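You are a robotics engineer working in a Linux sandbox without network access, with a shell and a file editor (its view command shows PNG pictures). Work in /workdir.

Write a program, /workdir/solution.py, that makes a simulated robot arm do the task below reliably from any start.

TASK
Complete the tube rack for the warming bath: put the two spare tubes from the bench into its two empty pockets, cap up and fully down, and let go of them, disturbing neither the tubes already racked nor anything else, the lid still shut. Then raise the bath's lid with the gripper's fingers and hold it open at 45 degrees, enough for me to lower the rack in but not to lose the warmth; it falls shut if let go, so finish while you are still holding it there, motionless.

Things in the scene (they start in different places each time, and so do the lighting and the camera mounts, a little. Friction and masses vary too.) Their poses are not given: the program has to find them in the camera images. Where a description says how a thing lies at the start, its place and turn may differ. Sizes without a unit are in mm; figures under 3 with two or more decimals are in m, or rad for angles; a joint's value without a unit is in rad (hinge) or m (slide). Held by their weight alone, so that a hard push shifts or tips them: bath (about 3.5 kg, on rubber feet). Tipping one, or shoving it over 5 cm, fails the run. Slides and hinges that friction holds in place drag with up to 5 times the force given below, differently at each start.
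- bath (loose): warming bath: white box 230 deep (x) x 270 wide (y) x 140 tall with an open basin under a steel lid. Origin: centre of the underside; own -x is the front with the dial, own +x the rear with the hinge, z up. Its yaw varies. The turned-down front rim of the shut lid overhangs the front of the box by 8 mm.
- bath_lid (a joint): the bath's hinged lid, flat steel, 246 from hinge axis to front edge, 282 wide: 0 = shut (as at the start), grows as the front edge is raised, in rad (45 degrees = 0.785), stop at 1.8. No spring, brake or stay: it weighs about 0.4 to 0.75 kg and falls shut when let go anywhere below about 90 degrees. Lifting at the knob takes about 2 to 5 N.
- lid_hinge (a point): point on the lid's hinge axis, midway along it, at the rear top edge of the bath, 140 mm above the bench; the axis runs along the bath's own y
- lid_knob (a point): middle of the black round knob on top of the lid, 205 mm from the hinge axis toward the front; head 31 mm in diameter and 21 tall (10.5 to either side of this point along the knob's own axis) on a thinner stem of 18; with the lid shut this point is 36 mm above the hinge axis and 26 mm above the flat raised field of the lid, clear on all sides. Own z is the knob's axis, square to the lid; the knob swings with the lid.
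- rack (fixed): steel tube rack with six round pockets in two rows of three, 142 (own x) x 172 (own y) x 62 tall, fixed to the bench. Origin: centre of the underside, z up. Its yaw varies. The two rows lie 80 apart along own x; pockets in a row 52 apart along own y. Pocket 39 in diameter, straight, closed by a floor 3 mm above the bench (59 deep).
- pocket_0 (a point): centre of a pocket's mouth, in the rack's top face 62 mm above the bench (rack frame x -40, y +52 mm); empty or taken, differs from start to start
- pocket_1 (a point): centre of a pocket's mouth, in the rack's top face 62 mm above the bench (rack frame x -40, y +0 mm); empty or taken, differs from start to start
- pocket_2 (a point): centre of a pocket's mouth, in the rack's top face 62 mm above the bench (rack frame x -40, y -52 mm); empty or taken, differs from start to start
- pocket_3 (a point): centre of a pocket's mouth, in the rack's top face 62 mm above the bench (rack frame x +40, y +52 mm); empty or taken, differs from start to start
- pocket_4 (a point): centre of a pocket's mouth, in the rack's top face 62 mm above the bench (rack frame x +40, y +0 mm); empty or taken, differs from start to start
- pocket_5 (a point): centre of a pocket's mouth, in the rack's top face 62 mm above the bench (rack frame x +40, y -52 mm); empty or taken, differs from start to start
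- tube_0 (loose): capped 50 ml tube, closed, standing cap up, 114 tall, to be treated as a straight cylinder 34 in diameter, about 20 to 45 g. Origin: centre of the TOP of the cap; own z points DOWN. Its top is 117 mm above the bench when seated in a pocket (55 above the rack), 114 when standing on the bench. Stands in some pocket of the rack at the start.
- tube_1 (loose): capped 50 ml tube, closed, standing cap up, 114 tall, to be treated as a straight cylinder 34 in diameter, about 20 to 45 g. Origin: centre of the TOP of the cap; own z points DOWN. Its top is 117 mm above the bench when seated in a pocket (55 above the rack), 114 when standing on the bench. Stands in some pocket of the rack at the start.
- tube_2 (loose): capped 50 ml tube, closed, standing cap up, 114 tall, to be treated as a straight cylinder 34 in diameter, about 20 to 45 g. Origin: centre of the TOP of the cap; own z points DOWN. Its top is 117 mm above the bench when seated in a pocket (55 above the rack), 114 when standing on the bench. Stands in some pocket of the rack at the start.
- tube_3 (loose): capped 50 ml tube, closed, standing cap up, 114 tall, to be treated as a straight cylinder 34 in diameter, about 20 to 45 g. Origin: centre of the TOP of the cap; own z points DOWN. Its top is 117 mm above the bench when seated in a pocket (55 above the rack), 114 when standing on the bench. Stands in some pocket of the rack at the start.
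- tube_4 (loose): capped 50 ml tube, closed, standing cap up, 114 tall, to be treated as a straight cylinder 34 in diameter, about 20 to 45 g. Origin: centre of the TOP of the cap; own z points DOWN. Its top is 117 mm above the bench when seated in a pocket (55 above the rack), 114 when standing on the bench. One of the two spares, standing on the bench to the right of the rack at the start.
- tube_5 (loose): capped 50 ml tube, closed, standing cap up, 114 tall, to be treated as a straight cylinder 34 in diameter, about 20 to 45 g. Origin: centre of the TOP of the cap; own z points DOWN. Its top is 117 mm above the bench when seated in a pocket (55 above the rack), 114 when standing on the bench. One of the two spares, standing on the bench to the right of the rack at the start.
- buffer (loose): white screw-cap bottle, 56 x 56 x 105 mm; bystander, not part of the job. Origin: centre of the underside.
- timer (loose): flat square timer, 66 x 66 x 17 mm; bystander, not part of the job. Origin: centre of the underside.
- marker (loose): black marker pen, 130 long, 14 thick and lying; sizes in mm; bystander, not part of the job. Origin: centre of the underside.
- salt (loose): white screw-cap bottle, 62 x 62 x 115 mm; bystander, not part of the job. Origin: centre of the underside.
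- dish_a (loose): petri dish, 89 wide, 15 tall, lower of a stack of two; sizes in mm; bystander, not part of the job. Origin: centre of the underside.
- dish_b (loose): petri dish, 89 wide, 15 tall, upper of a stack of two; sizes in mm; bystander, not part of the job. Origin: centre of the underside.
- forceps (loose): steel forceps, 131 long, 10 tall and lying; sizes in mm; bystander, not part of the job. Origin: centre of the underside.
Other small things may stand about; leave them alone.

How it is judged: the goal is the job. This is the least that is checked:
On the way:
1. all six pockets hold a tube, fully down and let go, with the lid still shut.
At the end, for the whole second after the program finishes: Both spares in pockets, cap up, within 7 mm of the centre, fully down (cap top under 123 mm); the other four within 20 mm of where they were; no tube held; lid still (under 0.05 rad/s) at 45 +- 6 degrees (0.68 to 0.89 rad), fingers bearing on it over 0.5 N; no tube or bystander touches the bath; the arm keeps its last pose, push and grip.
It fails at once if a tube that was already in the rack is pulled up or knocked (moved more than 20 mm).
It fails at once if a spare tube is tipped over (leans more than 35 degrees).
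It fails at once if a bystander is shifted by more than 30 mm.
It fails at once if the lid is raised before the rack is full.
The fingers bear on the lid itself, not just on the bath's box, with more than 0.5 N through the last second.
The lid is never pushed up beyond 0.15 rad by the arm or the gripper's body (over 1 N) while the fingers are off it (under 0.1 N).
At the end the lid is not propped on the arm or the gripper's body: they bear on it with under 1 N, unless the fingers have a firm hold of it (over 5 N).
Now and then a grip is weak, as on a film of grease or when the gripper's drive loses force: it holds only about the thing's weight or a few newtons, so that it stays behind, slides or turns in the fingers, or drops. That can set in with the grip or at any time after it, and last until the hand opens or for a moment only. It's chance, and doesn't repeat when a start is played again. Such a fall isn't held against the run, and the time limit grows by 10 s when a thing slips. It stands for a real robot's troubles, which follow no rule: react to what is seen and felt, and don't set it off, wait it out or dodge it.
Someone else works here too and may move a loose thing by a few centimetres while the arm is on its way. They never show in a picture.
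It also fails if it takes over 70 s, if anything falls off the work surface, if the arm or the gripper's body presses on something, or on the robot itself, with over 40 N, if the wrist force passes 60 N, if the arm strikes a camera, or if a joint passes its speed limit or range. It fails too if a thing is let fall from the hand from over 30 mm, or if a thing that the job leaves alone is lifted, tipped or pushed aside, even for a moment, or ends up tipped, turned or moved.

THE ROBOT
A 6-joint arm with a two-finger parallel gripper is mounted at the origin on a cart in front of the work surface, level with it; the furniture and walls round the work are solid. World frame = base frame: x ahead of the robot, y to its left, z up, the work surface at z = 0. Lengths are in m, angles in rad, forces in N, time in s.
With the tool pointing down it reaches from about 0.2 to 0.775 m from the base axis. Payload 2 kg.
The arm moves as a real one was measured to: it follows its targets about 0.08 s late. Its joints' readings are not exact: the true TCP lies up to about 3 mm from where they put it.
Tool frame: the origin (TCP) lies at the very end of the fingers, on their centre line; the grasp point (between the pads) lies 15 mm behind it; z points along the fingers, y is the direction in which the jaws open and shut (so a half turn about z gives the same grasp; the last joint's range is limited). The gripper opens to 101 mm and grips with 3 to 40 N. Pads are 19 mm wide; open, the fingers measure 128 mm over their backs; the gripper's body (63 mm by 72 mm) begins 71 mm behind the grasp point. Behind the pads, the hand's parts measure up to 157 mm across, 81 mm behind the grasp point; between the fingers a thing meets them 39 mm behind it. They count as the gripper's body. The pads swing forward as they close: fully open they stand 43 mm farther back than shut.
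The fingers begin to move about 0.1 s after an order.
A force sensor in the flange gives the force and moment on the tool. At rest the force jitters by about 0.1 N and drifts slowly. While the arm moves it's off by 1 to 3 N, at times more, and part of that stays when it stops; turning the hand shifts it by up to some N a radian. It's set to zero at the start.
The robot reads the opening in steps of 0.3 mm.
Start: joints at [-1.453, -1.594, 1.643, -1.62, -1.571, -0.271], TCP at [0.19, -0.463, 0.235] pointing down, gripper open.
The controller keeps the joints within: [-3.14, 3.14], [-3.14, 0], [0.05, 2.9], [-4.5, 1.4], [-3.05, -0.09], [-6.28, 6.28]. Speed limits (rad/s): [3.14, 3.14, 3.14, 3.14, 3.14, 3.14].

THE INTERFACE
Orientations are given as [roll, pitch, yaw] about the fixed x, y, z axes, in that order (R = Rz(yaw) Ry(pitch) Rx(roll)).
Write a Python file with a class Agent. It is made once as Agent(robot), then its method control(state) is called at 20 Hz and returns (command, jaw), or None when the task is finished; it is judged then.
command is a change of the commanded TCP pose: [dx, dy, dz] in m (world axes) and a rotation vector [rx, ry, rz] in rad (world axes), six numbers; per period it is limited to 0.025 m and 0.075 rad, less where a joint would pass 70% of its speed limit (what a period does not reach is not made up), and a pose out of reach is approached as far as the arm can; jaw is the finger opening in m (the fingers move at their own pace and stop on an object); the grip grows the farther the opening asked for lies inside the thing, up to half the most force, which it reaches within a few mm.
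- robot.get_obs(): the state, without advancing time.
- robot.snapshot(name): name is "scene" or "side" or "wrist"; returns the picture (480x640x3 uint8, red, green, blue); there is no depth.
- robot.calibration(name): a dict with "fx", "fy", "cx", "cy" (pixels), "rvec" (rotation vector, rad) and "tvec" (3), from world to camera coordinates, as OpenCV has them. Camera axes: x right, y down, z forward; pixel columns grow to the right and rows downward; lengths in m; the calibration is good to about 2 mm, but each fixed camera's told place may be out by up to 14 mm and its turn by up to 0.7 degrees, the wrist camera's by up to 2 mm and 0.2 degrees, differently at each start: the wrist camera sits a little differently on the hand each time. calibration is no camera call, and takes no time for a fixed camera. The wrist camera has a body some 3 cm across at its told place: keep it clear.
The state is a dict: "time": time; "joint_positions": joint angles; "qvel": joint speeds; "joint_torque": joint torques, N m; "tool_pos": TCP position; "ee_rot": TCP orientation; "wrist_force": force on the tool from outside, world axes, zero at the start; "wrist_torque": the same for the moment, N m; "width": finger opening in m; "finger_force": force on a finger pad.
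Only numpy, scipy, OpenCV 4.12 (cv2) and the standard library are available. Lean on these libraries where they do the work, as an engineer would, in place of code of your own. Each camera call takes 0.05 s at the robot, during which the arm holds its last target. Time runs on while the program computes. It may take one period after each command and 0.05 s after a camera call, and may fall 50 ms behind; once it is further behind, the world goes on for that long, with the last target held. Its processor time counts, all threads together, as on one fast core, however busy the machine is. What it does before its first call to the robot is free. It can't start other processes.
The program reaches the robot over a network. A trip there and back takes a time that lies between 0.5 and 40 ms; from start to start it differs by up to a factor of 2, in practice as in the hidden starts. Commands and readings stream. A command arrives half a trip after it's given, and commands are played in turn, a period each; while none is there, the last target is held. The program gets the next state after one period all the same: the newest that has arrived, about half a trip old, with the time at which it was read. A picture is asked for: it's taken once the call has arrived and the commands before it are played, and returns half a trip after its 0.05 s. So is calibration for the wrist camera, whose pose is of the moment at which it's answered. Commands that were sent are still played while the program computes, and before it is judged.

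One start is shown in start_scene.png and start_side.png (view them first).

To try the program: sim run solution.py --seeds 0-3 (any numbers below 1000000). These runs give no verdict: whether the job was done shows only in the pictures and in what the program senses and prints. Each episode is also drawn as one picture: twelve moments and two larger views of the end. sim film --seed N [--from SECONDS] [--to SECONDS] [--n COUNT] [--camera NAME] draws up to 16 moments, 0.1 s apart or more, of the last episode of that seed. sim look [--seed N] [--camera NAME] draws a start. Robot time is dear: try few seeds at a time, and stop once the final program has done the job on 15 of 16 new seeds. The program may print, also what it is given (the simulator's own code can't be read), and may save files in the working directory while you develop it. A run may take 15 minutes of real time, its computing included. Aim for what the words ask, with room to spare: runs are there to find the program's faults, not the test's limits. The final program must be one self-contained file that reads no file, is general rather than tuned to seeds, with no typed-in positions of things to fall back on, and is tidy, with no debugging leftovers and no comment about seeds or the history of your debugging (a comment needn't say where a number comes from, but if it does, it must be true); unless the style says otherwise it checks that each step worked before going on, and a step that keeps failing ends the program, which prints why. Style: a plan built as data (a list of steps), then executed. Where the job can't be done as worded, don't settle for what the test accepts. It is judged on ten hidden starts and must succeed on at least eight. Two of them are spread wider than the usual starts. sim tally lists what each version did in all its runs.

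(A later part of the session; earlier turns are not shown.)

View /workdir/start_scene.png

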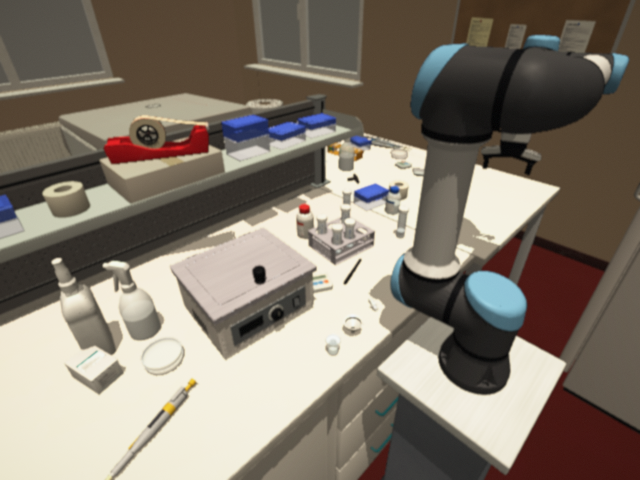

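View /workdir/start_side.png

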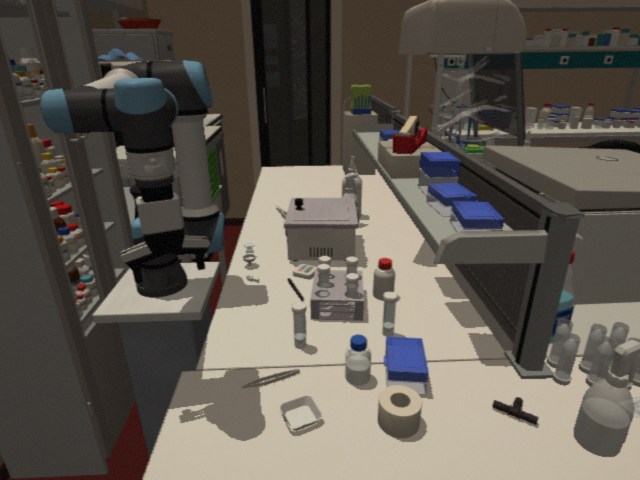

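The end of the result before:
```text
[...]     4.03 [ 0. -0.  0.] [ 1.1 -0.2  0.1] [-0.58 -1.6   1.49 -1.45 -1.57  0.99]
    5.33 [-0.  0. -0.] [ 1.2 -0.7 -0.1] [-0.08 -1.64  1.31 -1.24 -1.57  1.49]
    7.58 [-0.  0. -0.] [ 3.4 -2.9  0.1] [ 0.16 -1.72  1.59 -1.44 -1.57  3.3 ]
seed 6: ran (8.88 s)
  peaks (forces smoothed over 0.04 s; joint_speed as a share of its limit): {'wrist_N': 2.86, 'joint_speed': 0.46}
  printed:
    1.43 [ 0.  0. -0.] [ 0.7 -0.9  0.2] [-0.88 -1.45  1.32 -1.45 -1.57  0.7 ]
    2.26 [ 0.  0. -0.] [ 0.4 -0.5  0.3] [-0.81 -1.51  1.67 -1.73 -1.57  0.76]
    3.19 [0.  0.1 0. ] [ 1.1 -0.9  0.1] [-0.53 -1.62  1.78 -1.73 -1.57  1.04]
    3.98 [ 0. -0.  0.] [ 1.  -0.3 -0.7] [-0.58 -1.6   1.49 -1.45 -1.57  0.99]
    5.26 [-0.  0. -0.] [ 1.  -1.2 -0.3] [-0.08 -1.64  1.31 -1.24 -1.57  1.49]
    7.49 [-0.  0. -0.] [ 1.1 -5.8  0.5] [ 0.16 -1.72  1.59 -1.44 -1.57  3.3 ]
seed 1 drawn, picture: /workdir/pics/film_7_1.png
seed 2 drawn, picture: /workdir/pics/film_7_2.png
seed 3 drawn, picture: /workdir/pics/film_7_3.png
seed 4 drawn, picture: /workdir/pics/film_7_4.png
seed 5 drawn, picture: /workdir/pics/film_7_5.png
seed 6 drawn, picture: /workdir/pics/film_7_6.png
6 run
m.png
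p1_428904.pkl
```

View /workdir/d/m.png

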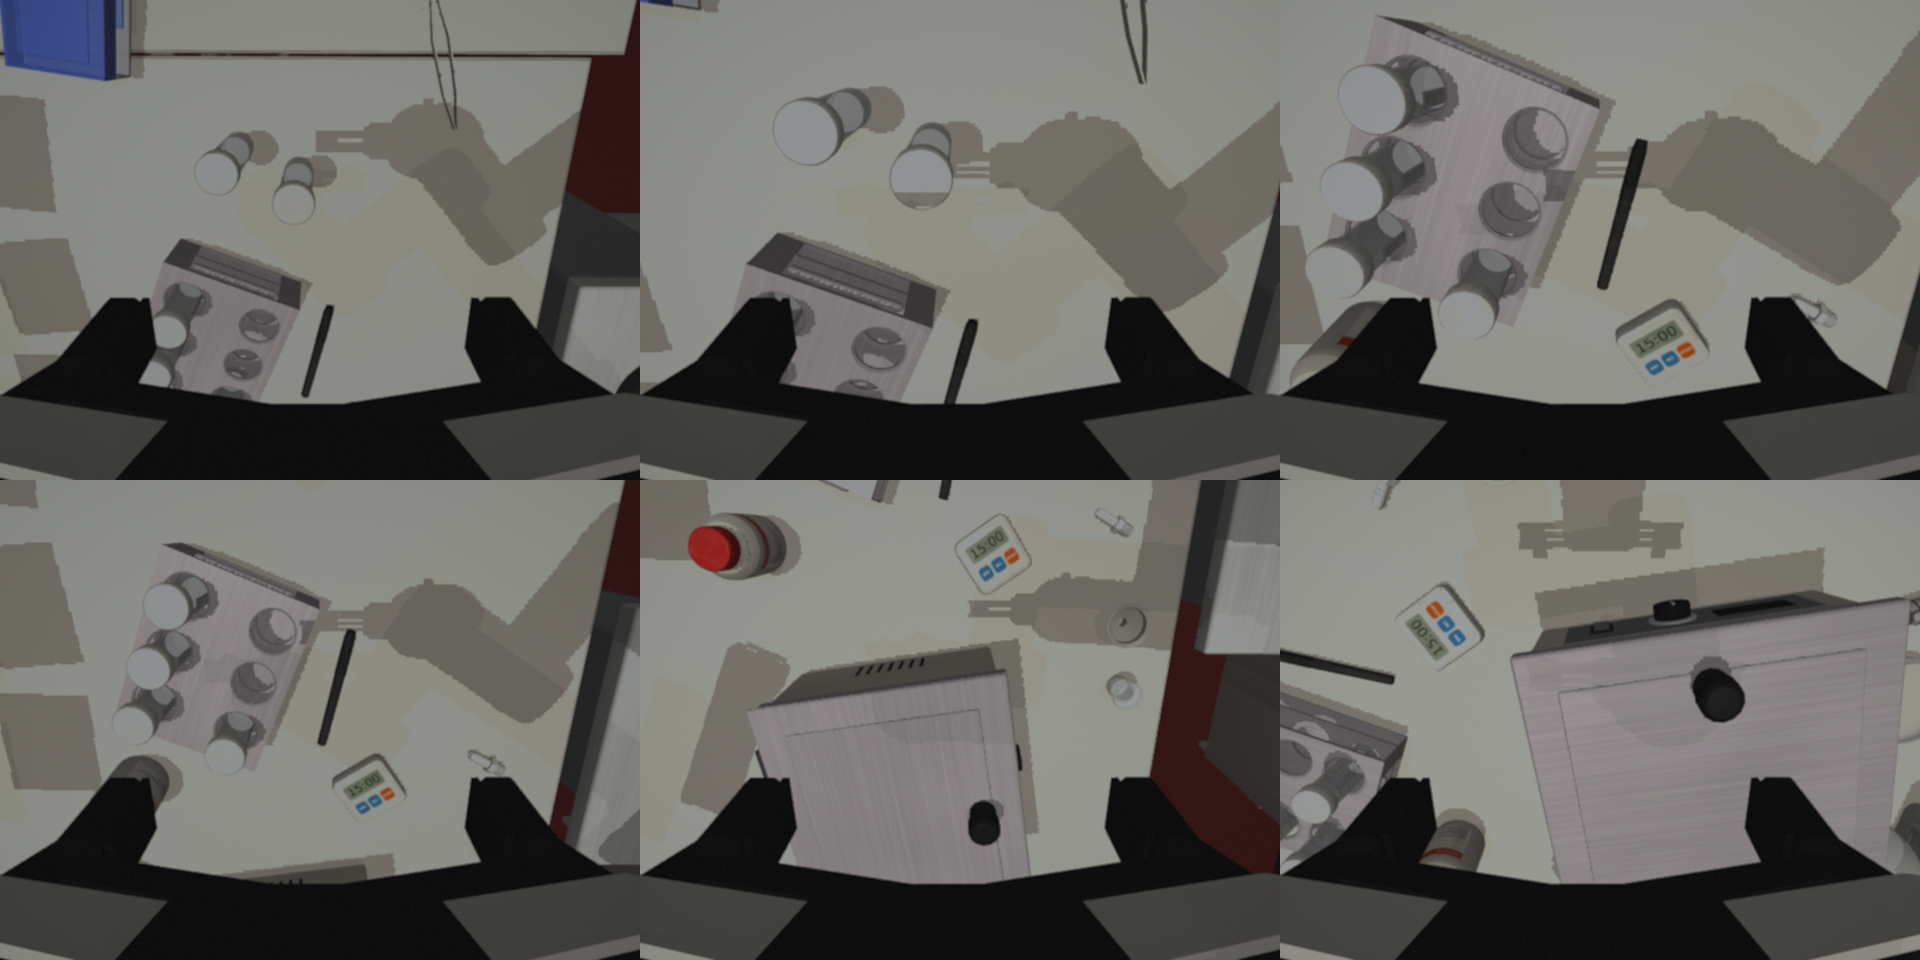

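```bash
cd /workdir; cat > v0.py <<'E'
import sys,pickle,cv2,numpy as np,time
from scipy.spatial.transform import Rotation as R
np.set_printoptions(precision=4,suppress=True)
D=pickle.load(open('d/p1_428904.pkl','rb'))
def cam(c):
    Rc=R.from_rotvec(np.ravel(c['rvec'])).as_matrix(); t=np.ravel(c['tvec'])
    K=np.array([[c['fx'],0,c['cx']],[0,c['fy'],c['cy']],[0,0,1]]); return K,Rc,t
for d in D[2:]:
    K,Rc,t=cam(d['c']); Rt=R.from_euler('xyz',d['st']['ee_rot']).as_matrix()
    print(Rt.T@(-Rc.T@t-d['st']['tool_pos']),R.from_matrix(Rt.T@Rc.T).as_rotvec(),K[0,0],K[:2,2])
def rect(d,z,x0,y0,w,h,s):
    K,Rc,t=cam(d['c']); H=K@np.c_[Rc[:,0]*s,Rc[:,1]*s,Rc@[x0,y0,z]+t]
    return cv2.warpPerspective(d['im'],H,(w,h),flags=cv2.INTER_CUBIC|cv2.WARP_INVERSE_MAP)
a=[rect(D[i],.114,.35,-.38,640,640,.0004) for i in (2,3)]+[rect(D[i],.062,.35,-.25,640,640,.0004) for i in (4,5)]+[rect(D[i],.15,.28,.0,640,640,.0006) for i in (6,7)]
cv2.imwrite('d/m.png',cv2.convertScaleAbs(np.hstack([np.vstack(a[i:i+2]) for i in (0,2,4)])[...,::-1],alpha=1.5))
print(D[2]['im'][100:104,400:410,1]); print(D[3]['im'][130,125:145])
E
python3 v0.py
```

View /workdir/d/m.png

```text
[ 0.0809  0.0035 -0.1726] [-0.2927 -0.2941  1.5491] 465.5942972227798 [319.2557 231.9187]
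[ 0.0809  0.0034 -0.1726] [-0.2927 -0.2941  1.5491] 465.5942972227798 [319.2557 231.9187]
[ 0.0809  0.0034 -0.1726] [-0.2928 -0.2941  1.5491] 465.5942972227798 [319.2557 231.9187]
[ 0.0808  0.0034 -0.1726] [-0.2929 -0.2941  1.549 ] 465.5942972227798 [319.2557 231.9187]
[ 0.0809  0.0034 -0.1726] [-0.2928 -0.2941  1.5491] 465.5942972227798 [319.2557 231.9187]
[ 0.0808  0.0034 -0.1726] [-0.2928 -0.2941  1.549 ] 465.5942972227798 [319.2557 231.9187]
[[140 140 141 139 140 140 140 141 140 139]
 [140 141 140 141 141 141 140 140 140 140]
 [140 140 140 140 140 141 140 140 140 139]
 [141 140 140 141 141 140 140 140 141 140]]
[[143 145 139]
 [141 144 138]
 [144 145 139]
 [141 145 138]
 [143 145 139]
 [143 145 138]
 [141 144 137]
 [133 134 128]
 [124 125 122]
 [138 140 141]
 [142 144 146]
 [142 145 147]
 [143 146 147]
 [142 144 146]
 [143 146 147]
 [142 144 145]
 [142 144 145]
 [143 145 146]
 [142 144 146]
 [142 145 146]]
```

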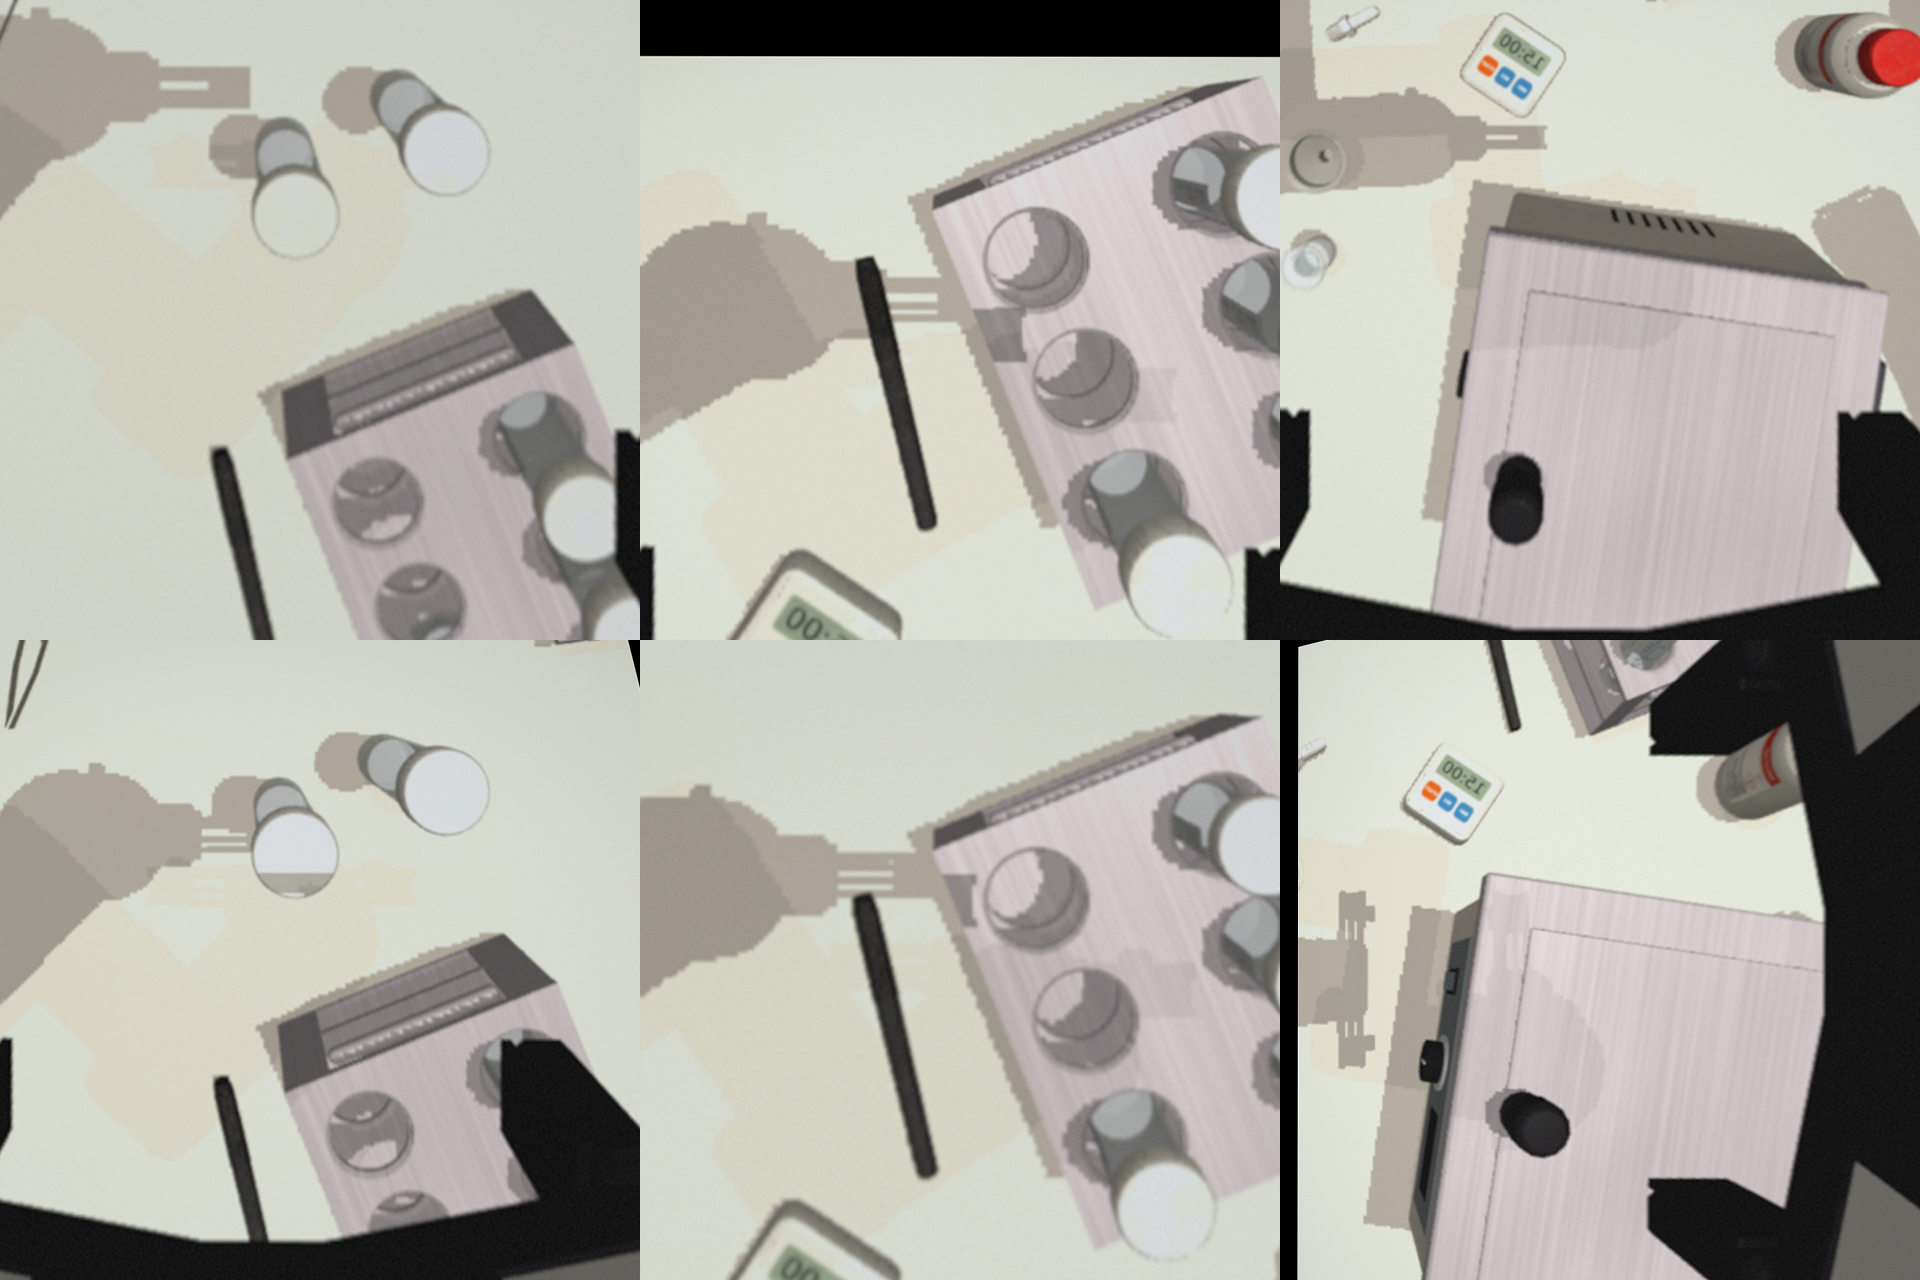

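```bash
cd /workdir; cat > part_vision.py <<'E'
"""Put the two spare tubes into the rack, then hold the bath's lid open at 45 degrees.

Everything is measured with the wrist camera: a picture is warped onto the level plane
in which a feature is known to lie (caps, pocket mouths, knob, lid) and the feature's
known outline is fitted there.  The job is a list of steps, see Agent.build_plan.
"""
from collections import Counter, namedtuple

import cv2
import numpy as np
from scipy import ndimage
from scipy.optimize import least_squares
from scipy.spatial.transform import Rotation

cv2.setNumThreads(1)

# Sizes of the things (m, rad).
TUBE_RADIUS, TUBE_LENGTH = 0.017, 0.114
POCKET_RADIUS, POCKET_FLOOR, RACK_TOP = 0.0195, 0.003, 0.062
SEATED_TOP = POCKET_FLOOR + TUBE_LENGTH
POCKETS = np.array([(x, y) for x in (-0.040, 0.040) for y in (0.052, 0.0, -0.052)])
RACK_HALF = np.array([0.071, 0.086])
HINGE_HEIGHT, LID_TOP, LID_LENGTH, LID_WIDTH = 0.140, 0.148, 0.246, 0.282
KNOB_RADIUS, KNOB_REACH, KNOB_HEIGHT = 0.0155, 0.205, 0.176
LID_GOAL = np.pi / 4

UP = np.array([0.0, 0.0, 1.0])


def turn2(angle):
    """Rotation matrix in the plane."""
    c, s = np.cos(angle), np.sin(angle)
    return np.array([[c, -s], [s, c]])


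def at(xy, z):
    return np.array([xy[0], xy[1], z])


# ---------------------------------------------------------------- vision

class Grid:
    """A patch of a level plane as pixels: columns run along x, rows along y."""

    def __init__(self, centre, half, step):
        self.step = step
        self.corner = np.asarray(centre, float) - half
        self.size = tuple(int(n) for n in np.round(2 * np.broadcast_to(half, 2) / step) + 1)

    def world(self, pixel):
        return self.corner + self.step * np.asarray(pixel, float)

    def pixel(self, xy):
        return (np.asarray(xy) - self.corner) / self.step

    def sample(self, image, xy):
        pixel = self.pixel(xy)
        return ndimage.map_coordinates(image, [pixel[..., 1], pixel[..., 0]], order=1)


class View:
    """A picture with the camera's pose."""

    def __init__(self, image, calibration):
        c = calibration
        self.image = image
        self.matrix = np.array([[c["fx"], 0, c["cx"]], [0, c["fy"], c["cy"]], [0, 0, 1]])
        self.rot = Rotation.from_rotvec(np.ravel(c["rvec"])).as_matrix()
        self.shift = np.ravel(c["tvec"])
        self.eye = -self.rot.T @ self.shift
        self.white = max(float(np.percentile(image[:280:4, ::4], 80)), 1.0)

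    def plane(self, grid, z):
        """The picture warped onto the plane at height z, scaled so that white is about 1."""
        axes = np.c_[self.rot[:, :2] * grid.step, self.rot @ at(grid.corner, z) + self.shift]
        warped = cv2.warpPerspective(self.image, self.matrix @ axes, grid.size,
                                     flags=cv2.INTER_LINEAR | cv2.WARP_INVERSE_MAP)
        return warped.astype(np.float32) / self.white


def edge_field(image, faint=0.012):
    """Edge normals as (cos, sin) of twice their angle, of length 1 on any clear edge."""
    image = cv2.GaussianBlur(image, (0, 0), 0.7)
    gx = cv2.Sobel(image, -1, 1, 0, scale=1 / 8)
    gy = cv2.Sobel(image, -1, 0, 1, scale=1 / 8)
    mean = np.full((1, 3), 1 / 3)
    xx, yy, xy = (cv2.GaussianBlur(cv2.transform(p, mean), (0, 0), 0.8)
                  for p in (gx * gx, gy * gy, gx * gy))
    strength = xx + yy + faint ** 2
    return (xx - yy) / strength, 2 * xy / strength


def ring_map(image, grid, radius):
    """For each pixel, the share of a circle round it that runs along an edge."""
    r = radius / grid.step
    n = int(r) + 3
    y, x = np.mgrid[-n:n + 1, -n:n + 1]
    ring = np.exp(-0.5 * ((np.hypot(x, y) - r) / 0.8) ** 2)
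    ring /= ring.sum()
    angle = 2 * np.arctan2(y, x)
    cos, sin = edge_field(image)
    return cv2.filter2D(cos, -1, ring * np.cos(angle)) + cv2.filter2D(sin, -1, ring * np.sin(angle))


def disc_mean(image, grid, radius):
    n = 2 * int(0.7 * radius / grid.step) + 1
    return cv2.blur(image, (n, n))


def saturation(image):
    return cv2.cvtColor(image, cv2.COLOR_RGB2HSV)[..., 1]


def cap_map(view, grid, z):
    """Evidence for a tube's white cap at height z."""
    image = view.plane(grid, z)
    inside = disc_mean(image, grid, TUBE_RADIUS)
    pale = (inside.mean(axis=2) > 0.45) & (saturation(inside) < 0.4)
    return ring_map(image, grid, TUBE_RADIUS) * pale


def pocket_map(view, grid):
    """Evidence for the open mouth of a pocket."""
    return ring_map(view.plane(grid, RACK_TOP), grid, POCKET_RADIUS)


def knob_map(view, grid):
    """Evidence for the black knob on the shut lid."""
    image = view.plane(grid, KNOB_HEIGHT)
    dark = disc_mean(image, grid, KNOB_RADIUS).mean(axis=2) < 0.35
    return ring_map(image, grid, KNOB_RADIUS) * dark


def peaks(score, grid, least):
    """Places of the separate maxima above least, the strongest first."""
    n = 2 * int(TUBE_RADIUS / grid.step) + 1
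    rows, cols = np.nonzero((score >= cv2.dilate(score, np.ones((n, n)))) & (score > least))
    order = np.argsort(-score[rows, cols])
    return [grid.world((cols[i], rows[i])) for i in order]


Circle = namedtuple("Circle", "centre radius support")


def fit_circle(view, guess, z, radius, bright_inside):
    """Fit a circle to the rim within 2.5 mm of the guessed one."""
    grid = Grid(guess, radius + 0.005, 0.00025)
    grey = cv2.GaussianBlur(view.plane(grid, z).mean(axis=2), (0, 0), 1.2)
    angles = np.linspace(0, 2 * np.pi, 90, endpoint=False)
    rays = np.c_[np.cos(angles), np.sin(angles)]
    radii = radius + np.linspace(-0.0025, 0.0025, 41)
    slope = np.gradient(grid.sample(grey, guess + rays[:, None] * radii[:, None]), axis=1)
    slope *= -1 if bright_inside else 1
    best = slope.argmax(axis=1)
    found = (slope.max(axis=1) > 0.002) & (best > 0) & (best < len(radii) - 1)
    if found.sum() < 15:
        return Circle(guess, radius, 0.0)
    rim = guess + rays[found] * radii[best[found], None]
    fit = least_squares(lambda p: np.linalg.norm(rim - p[:2], axis=1) - p[2], [*guess, radius],
                        loss="cauchy", f_scale=0.00025, x_scale=0.001)
    return Circle(fit.x[:2], fit.x[2], np.sum(np.abs(fit.fun) < 0.0005) / len(angles))


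Rack = namedtuple("Rack", "centre yaw pockets score")


def fit_rack(evidence, grid):
    """Place the pattern of six pockets where it gathers the most evidence."""
    evidence = cv2.GaussianBlur(cv2.dilate(evidence, np.ones((5, 5))), (0, 0), 1.5)
    coarse = np.ascontiguousarray(evidence[::2, ::2])
    best = Rack(None, None, None, -np.inf)
    for yaw in np.radians(np.arange(-90, 90, 2)):
        offsets = POCKETS @ turn2(yaw).T
        shifts = np.round(offsets / (2 * grid.step)).astype(int)
        total = sum(np.roll(coarse, (-dy, -dx), axis=(0, 1)) for dx, dy in shifts)
        _, score, _, place = cv2.minMaxLoc(total)
        if score / len(POCKETS) > best.score:
            centre = grid.world(2 * np.array(place))
            best = Rack(centre, yaw, centre + offsets, score / len(POCKETS))
    return best


def fit_lid_yaw(view, knob):
    """Direction from the knob to the hinge, from the lid's outline, and how well that fits."""
    grid = Grid(knob, 0.26, 0.001)
    cos, sin = edge_field(view.plane(grid, LID_TOP))
    front, side = KNOB_REACH - LID_LENGTH, LID_WIDTH / 2
    along, across = np.linspace(front, KNOB_REACH, 60), np.linspace(-side, side, 120)
    edges = [(np.c_[np.full(120, front), across], np.array([1.0, 0.0])),
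             (np.c_[along, np.full(60, side)], np.array([0.0, 1.0])),
             (np.c_[along, np.full(60, -side)], np.array([0.0, 1.0]))]
    slack = np.linspace(-0.005, 0.005, 11)[:, None, None]

    def fit(yaw):
        total = 0.0
        for points, normal in edges:
            xy = knob + (points + slack * normal) @ turn2(yaw).T
            twice = 2 * (yaw + np.arctan2(normal[1], normal[0]))
            match = grid.sample(cos, xy) * np.cos(twice) + grid.sample(sin, xy) * np.sin(twice)
            total += match.mean(axis=1).max()
        return total / len(edges)

    yaw = max(np.radians(np.arange(-90, 90, 1.5)), key=fit)
    yaw = max(yaw + np.radians(np.arange(-1.5, 1.6, 0.1)), key=fit)
    return yaw, fit(yaw)
E
cat > v1.py <<'E'
from part_vision import *
import pickle,time
np.set_printoptions(precision=4,suppress=True)
D=pickle.load(open('d/p1_428904.pkl','rb'))
V=[View(d['im'],d['c']) for d in D[2:]]
g=Grid((.47,-.15),np.array([.28,.4]),.001)
C=[];P=[]
for v in V:
    t=time.process_time(); c=cap_map(v,g,.1155); p=pocket_map(v,g); k=knob_map(v,g); print('t',time.process_time()-t,v.white)
    C.append(c);P.append(p)
    for nm,m,z,r,b in (('cap',c,.1155,.017,True),('pock',p,.062,.0195,False),('knob',k,.176,.0155,False)):
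        for q in peaks(m,g,.35): print(nm,q,round(float(g.sample(m,q[None])[0]),2),fit_circle(v,q,z,r,b))
t=time.process_time(); print(fit_rack(np.max(C[:4]+P[:4],axis=0),g),time.process_time()-t)
t=time.process_time()
for v in V[4:]:
    g=Grid((.4,.2),.2,.001); q=peaks(knob_map(v,g),g,.2)[0]; print(q,fit_lid_yaw(v,q))
print(time.process_time()-t)
E
python3 v1.py
```

```text
t 0.1969296789999999 138.0
cap [ 0.517 -0.139] 0.86 Circle(centre=array([ 0.5176, -0.1388]), radius=np.float64(0.014866768141007805), support=np.float64(0.28888888888888886))
cap [ 0.528 -0.319] 0.84 Circle(centre=array([ 0.5278, -0.3198]), radius=np.float64(0.016398878334069722), support=np.float64(1.0))
cap [ 0.5   -0.181] 0.83 Circle(centre=array([ 0.5004, -0.181 ]), radius=np.float64(0.01548320263932569), support=np.float64(0.4))
cap [ 0.582 -0.174] 0.83 Circle(centre=array([ 0.5839, -0.1737]), radius=np.float64(0.017021762018405658), support=np.float64(0.7666666666666667))
cap [ 0.468 -0.295] 0.83 Circle(centre=array([ 0.468 , -0.2949]), radius=np.float64(0.016368215432716472), support=np.float64(1.0))
cap [ 0.567 -0.208] 0.54 Circle(centre=array([ 0.5617, -0.2072]), radius=np.float64(0.013865456544189638), support=np.float64(0.2))
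cap [ 0.597 -0.127] 0.52 Circle(centre=array([ 0.597 , -0.1254]), radius=np.float64(0.016331685553440358), support=np.float64(0.1111111111111111))
cap [ 0.565 -0.426] 0.46 Circle(centre=array([ 0.5651, -0.4255]), radius=np.float64(0.017328441469179487), support=np.float64(0.23333333333333334))
cap [ 0.245 -0.426] 0.46 Circle(centre=array([ 0.2461, -0.4253]), radius=np.float64(0.017903304942252903), support=np.float64(0.25555555555555554))
cap [ 0.385 -0.426] 0.46 Circle(centre=array([ 0.3869, -0.4254]), radius=np.float64(0.017765224897172548), support=np.float64(0.2777777777777778))
cap [ 0.342 -0.426] 0.43 Circle(centre=array([ 0.3406, -0.4255]), radius=np.float64(0.01774291150185533), support=np.float64(0.2222222222222222))
cap [ 0.67  -0.362] 0.43 Circle(centre=array([-0.4044, -0.0979]), radius=np.float64(1.1234473646814387), support=np.float64(0.16666666666666666))
cap [ 0.378 -0.39 ] 0.38 Circle(centre=array([ 0.3775, -0.3896]), radius=np.float64(0.0169084640099776), support=np.float64(0.25555555555555554))
cap [ 0.497 -0.339] 0.38 Circle(centre=array([ 0.4983, -0.339 ]), radius=np.float64(0.015411467512005634), support=np.float64(0.13333333333333333))
cap [ 0.482 -0.11 ] 0.38 Circle(centre=array([ 0.4809, -0.1105]), radius=np.float64(0.017840714030211424), support=np.float64(0.2222222222222222))
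cap [ 0.333 -0.387] 0.37 Circle(centre=array([ 0.3315, -0.387 ]), radius=np.float64(0.01912365697180665), support=np.float64(0.16666666666666666))
cap [ 0.466 -0.214] 0.37 Circle(centre=array([ 0.466, -0.214]), radius=0.017, support=0.0)
cap [ 0.694 -0.277] 0.37 Circle(centre=array([ 0.6933, -0.2775]), radius=np.float64(0.0161608401015611), support=np.float64(0.15555555555555556))
cap [ 0.728 -0.135] 0.36 Circle(centre=array([ 0.7281, -0.1352]), radius=np.float64(0.01600440636507986), support=np.float64(0.18888888888888888))
pock [ 0.528 -0.098] 0.86 Circle(centre=array([ 0.5282, -0.0981]), radius=np.float64(0.019885158476959066), support=np.float64(0.6666666666666666))
pock [ 0.54  -0.306] 0.84 Circle(centre=array([ 0.5401, -0.306 ]), radius=np.float64(0.020647219078592714), support=np.float64(0.6444444444444445))
pock [ 0.471 -0.278] 0.83 Circle(centre=array([ 0.4712, -0.2771]), radius=np.float64(0.020536682324726864), support=np.float64(0.6))
pock [ 0.508 -0.146] 0.83 Circle(centre=array([ 0.5088, -0.1461]), radius=np.float64(0.020197287059778916), support=np.float64(0.6777777777777778))
pock [ 0.602 -0.139] 0.82 Circle(centre=array([ 0.6026, -0.1391]), radius=np.float64(0.020704109533796266), support=np.float64(0.1111111111111111))
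pock [ 0.585 -0.177] 0.53 Circle(centre=array([ 0.5854, -0.1769]), radius=np.float64(0.018653192255459618), support=np.float64(0.32222222222222224))
pock [ 0.619 -0.084] 0.5 Circle(centre=array([ 0.6179, -0.0814]), radius=np.float64(0.0175918429750029), support=np.float64(0.1))
pock [ 0.583 -0.428] 0.46 Circle(centre=array([-49.9616,   7.3266]), radius=np.float64(51.153906680316176), support=np.float64(0.18888888888888888))
pock [ 0.375 -0.428] 0.46 Circle(centre=array([179.0373,  23.3911]), radius=np.float64(180.26181603934816), support=np.float64(0.16666666666666666))
pock [ 0.215 -0.428] 0.45 Circle(centre=array([ 0.215, -0.428]), radius=0.0195, support=0.0)
pock [ 0.326 -0.428] 0.42 Circle(centre=array([ 0.326, -0.428]), radius=0.0195, support=0.0)
pock [ 0.703 -0.355] 0.42 Circle(centre=array([ 0.7044, -0.3532]), radius=np.float64(0.021097013856482882), support=np.float64(0.2))
pock [ 0.366 -0.387] 0.38 Circle(centre=array([ 0.368 , -0.3851]), radius=np.float64(0.022710423517214466), support=np.float64(0.2))
pock [ 0.488 -0.064] 0.37 Circle(centre=array([ 0.488, -0.064]), radius=0.0195, support=0.0)
pock [ 0.316 -0.383] 0.36 Circle(centre=array([-90.5069, -19.0644]), radius=np.float64(92.74273529132246), support=np.float64(0.17777777777777778))
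pock [ 0.504 -0.328] 0.36 Circle(centre=array([ 0.5001, -0.3296]), radius=np.float64(0.015869406523056136), support=np.float64(0.26666666666666666))
pock [ 0.469 -0.184] 0.36 Circle(centre=array([ 0.4709, -0.1845]), radius=np.float64(0.018131653799026155), support=np.float64(0.17777777777777778))
knob [ 0.319 -0.229] 0.37 Circle(centre=array([ 0.3204, -0.229 ]), radius=np.float64(0.015615630328685825), support=np.float64(0.2))
knob [ 0.269 -0.392] 0.36 Circle(centre=array([ 0.2683, -0.3917]), radius=np.float64(0.016693835212583816), support=np.float64(0.2111111111111111))
knob [ 0.588 -0.228] 0.36 Circle(centre=array([ 0.5885, -0.2283]), radius=np.float64(0.015157500400744988), support=np.float64(0.16666666666666666))
t 0.15964404500000007 143.0
cap [ 0.497 -0.184] 0.9 Circle(centre=array([ 0.4968, -0.1848]), radius=np.float64(0.015206167614761366), support=np.float64(0.14444444444444443))
cap [ 0.528 -0.32 ] 0.85 Circle(centre=array([ 0.5278, -0.3197]), radius=np.float64(0.016477461977376977), support=np.float64(1.0))
cap [ 0.468 -0.293] 0.85 Circle(centre=array([ 0.4678, -0.2949]), radius=np.float64(0.01639444159076481), support=np.float64(0.8888888888888888))
cap [ 0.464 -0.156] 0.42 Circle(centre=array([ 0.464 , -0.1562]), radius=np.float64(0.015882165016605436), support=np.float64(0.25555555555555554))
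cap [ 0.536 -0.17 ] 0.38 Circle(centre=array([ 0.5361, -0.1685]), radius=np.float64(0.016288173345726548), support=np.float64(0.23333333333333334))
cap [ 0.429 -0.158] 0.36 Circle(centre=array([ 0.4278, -0.1592]), radius=np.float64(0.017551218030342906), support=np.float64(0.2))
pock [ 0.546 -0.311] 0.88 Circle(centre=array([ 0.5455, -0.3107]), radius=np.float64(0.021405381174578405), support=np.float64(0.5555555555555556))
pock [ 0.508 -0.147] 0.84 Circle(centre=array([ 0.5082, -0.1465]), radius=np.float64(0.019809345266143762), support=np.float64(0.7555555555555555))
pock [ 0.473 -0.279] 0.81 Circle(centre=array([ 0.4724, -0.2805]), radius=np.float64(0.02135906783009171), support=np.float64(0.5111111111111111))
pock [ 0.315 -0.172] 0.44 Circle(centre=array([ 0.316 , -0.1734]), radius=np.float64(0.01951864084809606), support=np.float64(0.3111111111111111))
pock [ 0.591 -0.171] 0.43 Circle(centre=array([ 0.5915, -0.1713]), radius=np.float64(0.02028162906503888), support=np.float64(0.3))
pock [ 0.468 -0.111] 0.4 Circle(centre=array([ 0.468, -0.111]), radius=0.0195, support=0.0)
pock [ 0.566 -0.224] 0.36 Circle(centre=array([ 0.5659, -0.2245]), radius=np.float64(0.01816585944567497), support=np.float64(0.37777777777777777))
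pock [ 0.483 -0.191] 0.36 Circle(centre=array([ 0.4829, -0.1913]), radius=np.float64(0.018835339138175894), support=np.float64(0.26666666666666666))
knob [ 0.538 -0.239] 0.46 Circle(centre=array([ 0.5364, -0.2407]), radius=np.float64(0.014852276430066863), support=np.float64(0.23333333333333334))
knob [ 0.364 -0.239] 0.46 Circle(centre=array([ 0.3635, -0.241 ]), radius=np.float64(0.015068674777014858), support=np.float64(0.2))
t 0.15931213499999997 144.0
cap [ 0.516 -0.116] 0.86 Circle(centre=array([ 0.5163, -0.1167]), radius=np.float64(0.015335983600880454), support=np.float64(0.43333333333333335))
cap [ 0.501 -0.157] 0.85 Circle(centre=array([ 0.5003, -0.1565]), radius=np.float64(0.015349442174318667), support=np.float64(0.6111111111111112))
cap [ 0.583 -0.176] 0.81 Circle(centre=array([ 0.5835, -0.176 ]), radius=np.float64(0.016696383919964385), support=np.float64(0.9888888888888889))
cap [ 0.603 -0.128] 0.79 Circle(centre=array([ 0.6035, -0.1271]), radius=np.float64(0.01677372014009077), support=np.float64(0.9333333333333333))
cap [ 0.623 -0.078] 0.75 Circle(centre=array([ 0.6233, -0.0778]), radius=np.float64(0.01672519431755641), support=np.float64(0.8555555555555555))
cap [ 0.548 -0.049] 0.67 Circle(centre=array([ 0.5482, -0.0489]), radius=np.float64(0.01656598395972014), support=np.float64(0.8333333333333334))
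cap [ 0.572 -0.141] 0.61 Circle(centre=array([ 0.572, -0.141]), radius=0.017, support=0.0)
cap [ 0.532 -0.077] 0.6 Circle(centre=array([ 0.5324, -0.0771]), radius=np.float64(0.01529199708769267), support=np.float64(0.4222222222222222))
cap [ 0.589 -0.099] 0.49 Circle(centre=array([ 0.5876, -0.0983]), radius=np.float64(0.01578492502760005), support=np.float64(0.1))
cap [ 0.555 -0.18 ] 0.49 Circle(centre=array([ 0.555, -0.18 ]), radius=0.017, support=0.0)
cap [ 0.429 -0.04 ] 0.42 Circle(centre=array([ 0.4281, -0.0385]), radius=np.float64(0.01704674636965881), support=np.float64(0.34444444444444444))
cap [ 0.33  -0.208] 0.36 Circle(centre=array([ 0.3312, -0.2069]), radius=np.float64(0.016656161847476973), support=np.float64(0.14444444444444443))
cap [ 0.294 -0.074] 0.36 Circle(centre=array([ 0.2939, -0.075 ]), radius=np.float64(0.016582645243429252), support=np.float64(0.2))
cap [ 0.465 -0.12 ] 0.36 Circle(centre=array([ 0.4645, -0.1196]), radius=np.float64(0.01650309414041172), support=np.float64(0.2111111111111111))
pock [ 0.609 -0.171] 0.86 Circle(centre=array([ 0.6087, -0.1705]), radius=np.float64(0.021830099779889745), support=np.float64(0.37777777777777777))
pock [ 0.633 -0.111] 0.81 Circle(centre=array([ 0.633, -0.111]), radius=0.0195, support=0.0)
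pock [ 0.509 -0.147] 0.81 Circle(centre=array([ 0.5084, -0.1472]), radius=np.float64(0.020451721410142787), support=np.float64(0.5555555555555556))
pock [ 0.657 -0.051] 0.78 Circle(centre=array([ 0.6569, -0.0512]), radius=np.float64(0.021693456962181112), support=np.float64(0.2))
pock [ 0.527 -0.098] 0.77 Circle(centre=array([ 0.5273, -0.0989]), radius=np.float64(0.020191199985816973), support=np.float64(0.6888888888888889))
pock [ 0.566 -0.016] 0.7 Circle(centre=array([ 0.5659, -0.0159]), radius=np.float64(0.021649111128806395), support=np.float64(0.2222222222222222))
pock [ 0.595 -0.128] 0.62 Circle(centre=array([ 0.5964, -0.1274]), radius=np.float64(0.019931281464696284), support=np.float64(0.3))
pock [ 0.546 -0.051] 0.55 Circle(centre=array([ 0.5464, -0.0503]), radius=np.float64(0.020402995725680568), support=np.float64(0.4777777777777778))
pock [ 0.614 -0.078] 0.54 Circle(centre=array([ 0.6129, -0.0786]), radius=np.float64(0.018404463947297833), support=np.float64(0.35555555555555557))
pock [ 0.573 -0.176] 0.52 Circle(centre=array([ 0.5739, -0.1754]), radius=np.float64(0.019003543531929068), support=np.float64(0.36666666666666664))
pock [ 0.42  -0.004] 0.43 Circle(centre=array([ 0.4218, -0.0045]), radius=np.float64(0.018767169419364314), support=np.float64(0.16666666666666666))
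pock [ 0.336 -0.012] 0.43 Circle(centre=array([ 0.3359, -0.013 ]), radius=np.float64(0.019688465081775113), support=np.float64(0.3333333333333333))
pock [ 0.612 -0.011] 0.42 Circle(centre=array([ 0.6117, -0.0114]), radius=np.float64(0.020057847574270548), support=np.float64(0.32222222222222224))
pock [ 0.465 -0.103] 0.36 Circle(centre=array([ 0.4651, -0.1047]), radius=np.float64(0.019922493041907775), support=np.float64(0.16666666666666666))
knob [ 0.558 -0.078] 0.48 Circle(centre=array([ 0.559 , -0.0772]), radius=np.float64(0.015104125592242298), support=np.float64(0.2222222222222222))
knob [ 0.384 -0.079] 0.45 Circle(centre=array([ 0.3831, -0.078 ]), radius=np.float64(0.014858572254208462), support=np.float64(0.2222222222222222))
t 0.15008807300000027 140.0
cap [ 0.603 -0.128] 0.84 Circle(centre=array([ 0.603 , -0.1273]), radius=np.float64(0.016708092739321757), support=np.float64(0.9555555555555556))
cap [ 0.583 -0.177] 0.83 Circle(centre=array([ 0.5831, -0.1759]), radius=np.float64(0.01663655094561916), support=np.float64(0.9777777777777777))
cap [ 0.503 -0.157] 0.83 Circle(centre=array([ 0.5022, -0.1577]), radius=np.float64(0.01596657324247761), support=np.float64(0.6))
cap [ 0.52  -0.116] 0.77 Circle(centre=array([ 0.5195, -0.116 ]), radius=np.float64(0.01594301637687145), support=np.float64(0.5666666666666667))
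cap [ 0.548 -0.05 ] 0.71 Circle(centre=array([ 0.548 , -0.0494]), radius=np.float64(0.016469724261988387), support=np.float64(0.9666666666666667))
cap [ 0.622 -0.078] 0.69 Circle(centre=array([ 0.6225, -0.0782]), radius=np.float64(0.01652054970847715), support=np.float64(0.9))
cap [ 0.576 -0.141] 0.5 Circle(centre=array([ 0.5728, -0.1431]), radius=np.float64(0.016694351344060658), support=np.float64(0.16666666666666666))
cap [ 0.594 -0.098] 0.49 Circle(centre=array([ 0.594, -0.098]), radius=0.017, support=0.0)
cap [ 0.533 -0.076] 0.46 Circle(centre=array([ 0.533, -0.076]), radius=0.017, support=0.0)
cap [ 0.425 -0.03 ] 0.43 Circle(centre=array([ 0.4245, -0.0296]), radius=np.float64(0.01863339817723106), support=np.float64(0.28888888888888886))
cap [0.438 0.071] 0.37 Circle(centre=array([ 0.4596, -0.0408]), radius=np.float64(0.12825321755363114), support=np.float64(0.16666666666666666))
cap [ 0.458 -0.142] 0.35 Circle(centre=array([ 0.4571, -0.1422]), radius=np.float64(0.01615740352137911), support=np.float64(0.24444444444444444))
cap [ 0.275 -0.027] 0.35 Circle(centre=array([ 0.2748, -0.0268]), radius=np.float64(0.01766813307877757), support=np.float64(0.2222222222222222))
pock [ 0.623 -0.112] 0.86 Circle(centre=array([ 0.6232, -0.1119]), radius=np.float64(0.021009994016828168), support=np.float64(0.37777777777777777))
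pock [ 0.6   -0.168] 0.86 Circle(centre=array([ 0.6005, -0.1675]), radius=np.float64(0.02089373735784381), support=np.float64(0.4777777777777778))
pock [ 0.508 -0.146] 0.83 Circle(centre=array([ 0.5083, -0.1461]), radius=np.float64(0.02134913986362706), support=np.float64(0.8555555555555555))
pock [ 0.528 -0.098] 0.76 Circle(centre=array([ 0.5279, -0.0979]), radius=np.float64(0.02134556447218217), support=np.float64(0.8))
pock [ 0.56  -0.023] 0.72 Circle(centre=array([ 0.5601, -0.0222]), radius=np.float64(0.020934908186172975), support=np.float64(0.4222222222222222))
pock [ 0.645 -0.056] 0.7 Circle(centre=array([ 0.6455, -0.0557]), radius=np.float64(0.020969340753599717), support=np.float64(0.36666666666666664))
pock [ 0.614 -0.078] 0.48 Circle(centre=array([ 0.6145, -0.0778]), radius=np.float64(0.019901490069585873), support=np.float64(0.3111111111111111))
pock [ 0.593 -0.128] 0.47 Circle(centre=array([ 0.5936, -0.1283]), radius=np.float64(0.018722099146651485), support=np.float64(0.3))
pock [ 0.54  -0.051] 0.43 Circle(centre=array([ 0.5405, -0.0512]), radius=np.float64(0.020367208773865293), support=np.float64(0.28888888888888886))
pock [0.419 0.   ] 0.42 Circle(centre=array([0.4199, 0.0003]), radius=np.float64(0.019081198510397045), support=np.float64(0.14444444444444443))
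pock [ 0.573 -0.175] 0.41 Circle(centre=array([ 0.5739, -0.1753]), radius=np.float64(0.018995086374111358), support=np.float64(0.3111111111111111))
pock [0.434 0.117] 0.36 Circle(centre=array([0.4346, 0.1197]), radius=np.float64(0.01980119006843341), support=np.float64(0.2222222222222222))
pock [ 0.207 -0.161] 0.36 Circle(centre=array([ 0.2086, -0.157 ]), radius=np.float64(0.01776745050279461), support=np.float64(0.13333333333333333))
pock [ 0.456 -0.129] 0.35 Circle(centre=array([ 0.4592, -0.1314]), radius=np.float64(0.02155550729563935), support=np.float64(0.14444444444444443))
knob [ 0.279 -0.179] 0.43 Circle(centre=array([ 0.2792, -0.1782]), radius=np.float64(0.013896954701915307), support=np.float64(0.16666666666666666))
knob [ 0.339 -0.049] 0.37 Circle(centre=array([ 0.3392, -0.0492]), radius=np.float64(0.015756629859411946), support=np.float64(0.18888888888888888))
t 0.14474165699999997 146.20000000000073
cap [0.289 0.103] 0.72 Circle(centre=array([0.2895, 0.1028]), radius=np.float64(0.015463227739608886), support=np.float64(0.3111111111111111))
cap [0.286 0.163] 0.68 Circle(centre=array([0.286, 0.163]), radius=0.017, support=0.0)
cap [0.402 0.045] 0.49 Circle(centre=array([0.4022, 0.0468]), radius=np.float64(0.016948932179721123), support=np.float64(0.3333333333333333))
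cap [0.43  0.137] 0.45 Circle(centre=array([0.43 , 0.137]), radius=0.017, support=0.0)
cap [0.519 0.185] 0.38 Circle(centre=array([0.5186, 0.1837]), radius=np.float64(0.01680815333022517), support=np.float64(0.17777777777777778))
cap [0.46  0.176] 0.36 Circle(centre=array([0.4597, 0.1745]), radius=np.float64(0.017035936095344466), support=np.float64(0.17777777777777778))
cap [0.497 0.18 ] 0.36 Circle(centre=array([0.4976, 0.18  ]), radius=np.float64(0.016934421424515556), support=np.float64(0.26666666666666666))
cap [0.36  0.102] 0.35 Circle(centre=array([0.361 , 0.1015]), radius=np.float64(0.015546069981152868), support=np.float64(0.2111111111111111))
cap [0.544 0.188] 0.35 Circle(centre=array([0.545 , 0.1873]), radius=np.float64(0.016543409687394674), support=np.float64(0.25555555555555554))
cap [0.578 0.193] 0.35 Circle(centre=array([0.5774, 0.1925]), radius=np.float64(0.016990421031869228), support=np.float64(0.17777777777777778))
pock [0.697 0.038] 0.93 Circle(centre=array([0.6959, 0.0378]), radius=np.float64(0.02134957655097724), support=np.float64(0.5444444444444444))
pock [0.269 0.113] 0.73 Circle(centre=array([0.2696, 0.1132]), radius=np.float64(0.01939965987371034), support=np.float64(0.9555555555555556))
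pock [0.267 0.181] 0.61 Circle(centre=array([0.2669, 0.1811]), radius=np.float64(0.017917772786440436), support=np.float64(0.3888888888888889))
pock [0.416 0.061] 0.47 Circle(centre=array([0.4175, 0.0604]), radius=np.float64(0.01894855509144504), support=np.float64(0.24444444444444444))
pock [0.396 0.048] 0.46 Circle(centre=array([0.3961, 0.047 ]), radius=np.float64(0.0186214465743707), support=np.float64(0.23333333333333334))
pock [0.429 0.152] 0.45 Circle(centre=array([0.4297, 0.1518]), radius=np.float64(0.019150807529551974), support=np.float64(0.2222222222222222))
pock [0.527 0.205] 0.38 Circle(centre=array([0.5261, 0.205 ]), radius=np.float64(0.02009586475151822), support=np.float64(0.18888888888888888))
pock [0.447 0.193] 0.36 Circle(centre=array([0.4471, 0.1932]), radius=np.float64(0.019521600171525485), support=np.float64(0.16666666666666666))
pock [ 0.203 -0.007] 0.35 Circle(centre=array([ 0.2029, -0.0066]), radius=np.float64(0.0198791752795669), support=np.float64(0.12222222222222222))
pock [0.556 0.209] 0.35 Circle(centre=array([0.556, 0.209]), radius=0.0195, support=0.0)
pock [0.479 0.197] 0.35 Circle(centre=array([0.479, 0.197]), radius=0.0195, support=0.0)
pock [0.485 0.162] 0.35 Circle(centre=array([0.4826, 0.1607]), radius=np.float64(0.019203239788253213), support=np.float64(0.2))
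pock [0.595 0.214] 0.35 Circle(centre=array([0.5969, 0.2131]), radius=np.float64(0.022213330441363307), support=np.float64(0.13333333333333333))
knob [0.258 0.   ] 0.41 Circle(centre=array([0.2582, 0.0001]), radius=np.float64(0.014005211687831256), support=np.float64(0.24444444444444444))
t 0.1446067069999999 149.0
cap [ 0.551 -0.055] 0.91 Circle(centre=array([ 0.5514, -0.0553]), radius=np.float64(0.016933721775378895), support=np.float64(0.8333333333333334))
cap [ 0.503 -0.058] 0.62 Circle(centre=array([ 0.5022, -0.0591]), radius=np.float64(0.015440599213946927), support=np.float64(0.1111111111111111))
cap [ 0.518 -0.019] 0.6 Circle(centre=array([ 0.5176, -0.0191]), radius=np.float64(0.015048899693221653), support=np.float64(0.24444444444444444))
cap [0.391 0.095] 0.54 Circle(centre=array([0.3913, 0.0941]), radius=np.float64(0.016882453221310722), support=np.float64(0.25555555555555554))
cap [0.58 0.07] 0.44 Circle(centre=array([0.5796, 0.0693]), radius=np.float64(0.017252518121034795), support=np.float64(0.15555555555555556))
cap [0.3  0.25] 0.42 Circle(centre=array([0.2994, 0.2489]), radius=np.float64(0.0161684232414585), support=np.float64(0.2))
cap [0.462 0.156] 0.39 Circle(centre=array([0.4618, 0.1561]), radius=np.float64(0.01570222662084908), support=np.float64(0.2111111111111111))
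cap [0.62  0.181] 0.39 Circle(centre=array([0.6201, 0.1809]), radius=np.float64(0.01715758461619968), support=np.float64(0.23333333333333334))
cap [ 0.425 -0.036] 0.38 Circle(centre=array([ 0.4253, -0.0354]), radius=np.float64(0.016397724609048387), support=np.float64(0.17777777777777778))
cap [0.303 0.193] 0.38 Circle(centre=array([0.3035, 0.1933]), radius=np.float64(0.016623794081598173), support=np.float64(0.2111111111111111))
cap [0.301 0.162] 0.37 Circle(centre=array([0.301 , 0.1618]), radius=np.float64(0.01591885448975959), support=np.float64(0.16666666666666666))
cap [0.513 0.164] 0.36 Circle(centre=array([0.5109, 0.1636]), radius=np.float64(0.015600173199392596), support=np.float64(0.23333333333333334))
pock [ 0.586 -0.094] 0.91 Circle(centre=array([ 0.586, -0.094]), radius=0.0195, support=0.0)
pock [ 0.53  -0.098] 0.61 Circle(centre=array([ 0.5295, -0.1003]), radius=np.float64(0.019543540362551393), support=np.float64(0.5444444444444444))
pock [ 0.548 -0.052] 0.6 Circle(centre=array([ 0.5486, -0.0527]), radius=np.float64(0.020475183579553788), support=np.float64(0.4222222222222222))
pock [0.403 0.078] 0.55 Circle(centre=array([0.4032, 0.0794]), radius=np.float64(0.018813615229014903), support=np.float64(0.23333333333333334))
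pock [0.619 0.05 ] 0.42 Circle(centre=array([0.6265, 0.0546]), radius=np.float64(0.02563216409403958), support=np.float64(0.2))
pock [0.666 0.177] 0.38 Circle(centre=array([0.6663, 0.1758]), radius=np.float64(0.020366028412616866), support=np.float64(0.08888888888888889))
pock [ 0.44  -0.072] 0.38 Circle(centre=array([ 0.44 , -0.072]), radius=0.0195, support=0.0)
pock [0.483 0.149] 0.38 Circle(centre=array([0.483, 0.149]), radius=np.float64(0.01988052645895524), support=np.float64(0.28888888888888886))
pock [0.3   0.192] 0.37 Circle(centre=array([-1.3306, 92.1394]), radius=np.float64(91.98087587987169), support=np.float64(0.13333333333333333))
pock [0.516 0.153] 0.36 Circle(centre=array([0.5161, 0.1538]), radius=np.float64(0.01965674186239491), support=np.float64(0.25555555555555554))
pock [0.299 0.156] 0.35 Circle(centre=array([0.299, 0.156]), radius=0.0195, support=0.0)
Rack(centre=array([ 0.566, -0.112]), yaw=np.float64(-0.3839724354387525), pockets=array([[ 0.5484, -0.0488],
       [ 0.5289, -0.097 ],
       [ 0.5094, -0.1452],
       [ 0.6226, -0.0788],
       [ 0.6031, -0.127 ],
       [ 0.5836, -0.1752]]), score=0.791487455368042) 0.026519199999999632
[0.423 0.291] (np.float64(0.15533430342749535), np.float64(0.5463210171513401))
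[0.428 0.286] (np.float64(0.15009831567151236), np.float64(0.7583485341123611))
0.14839984299999998
```

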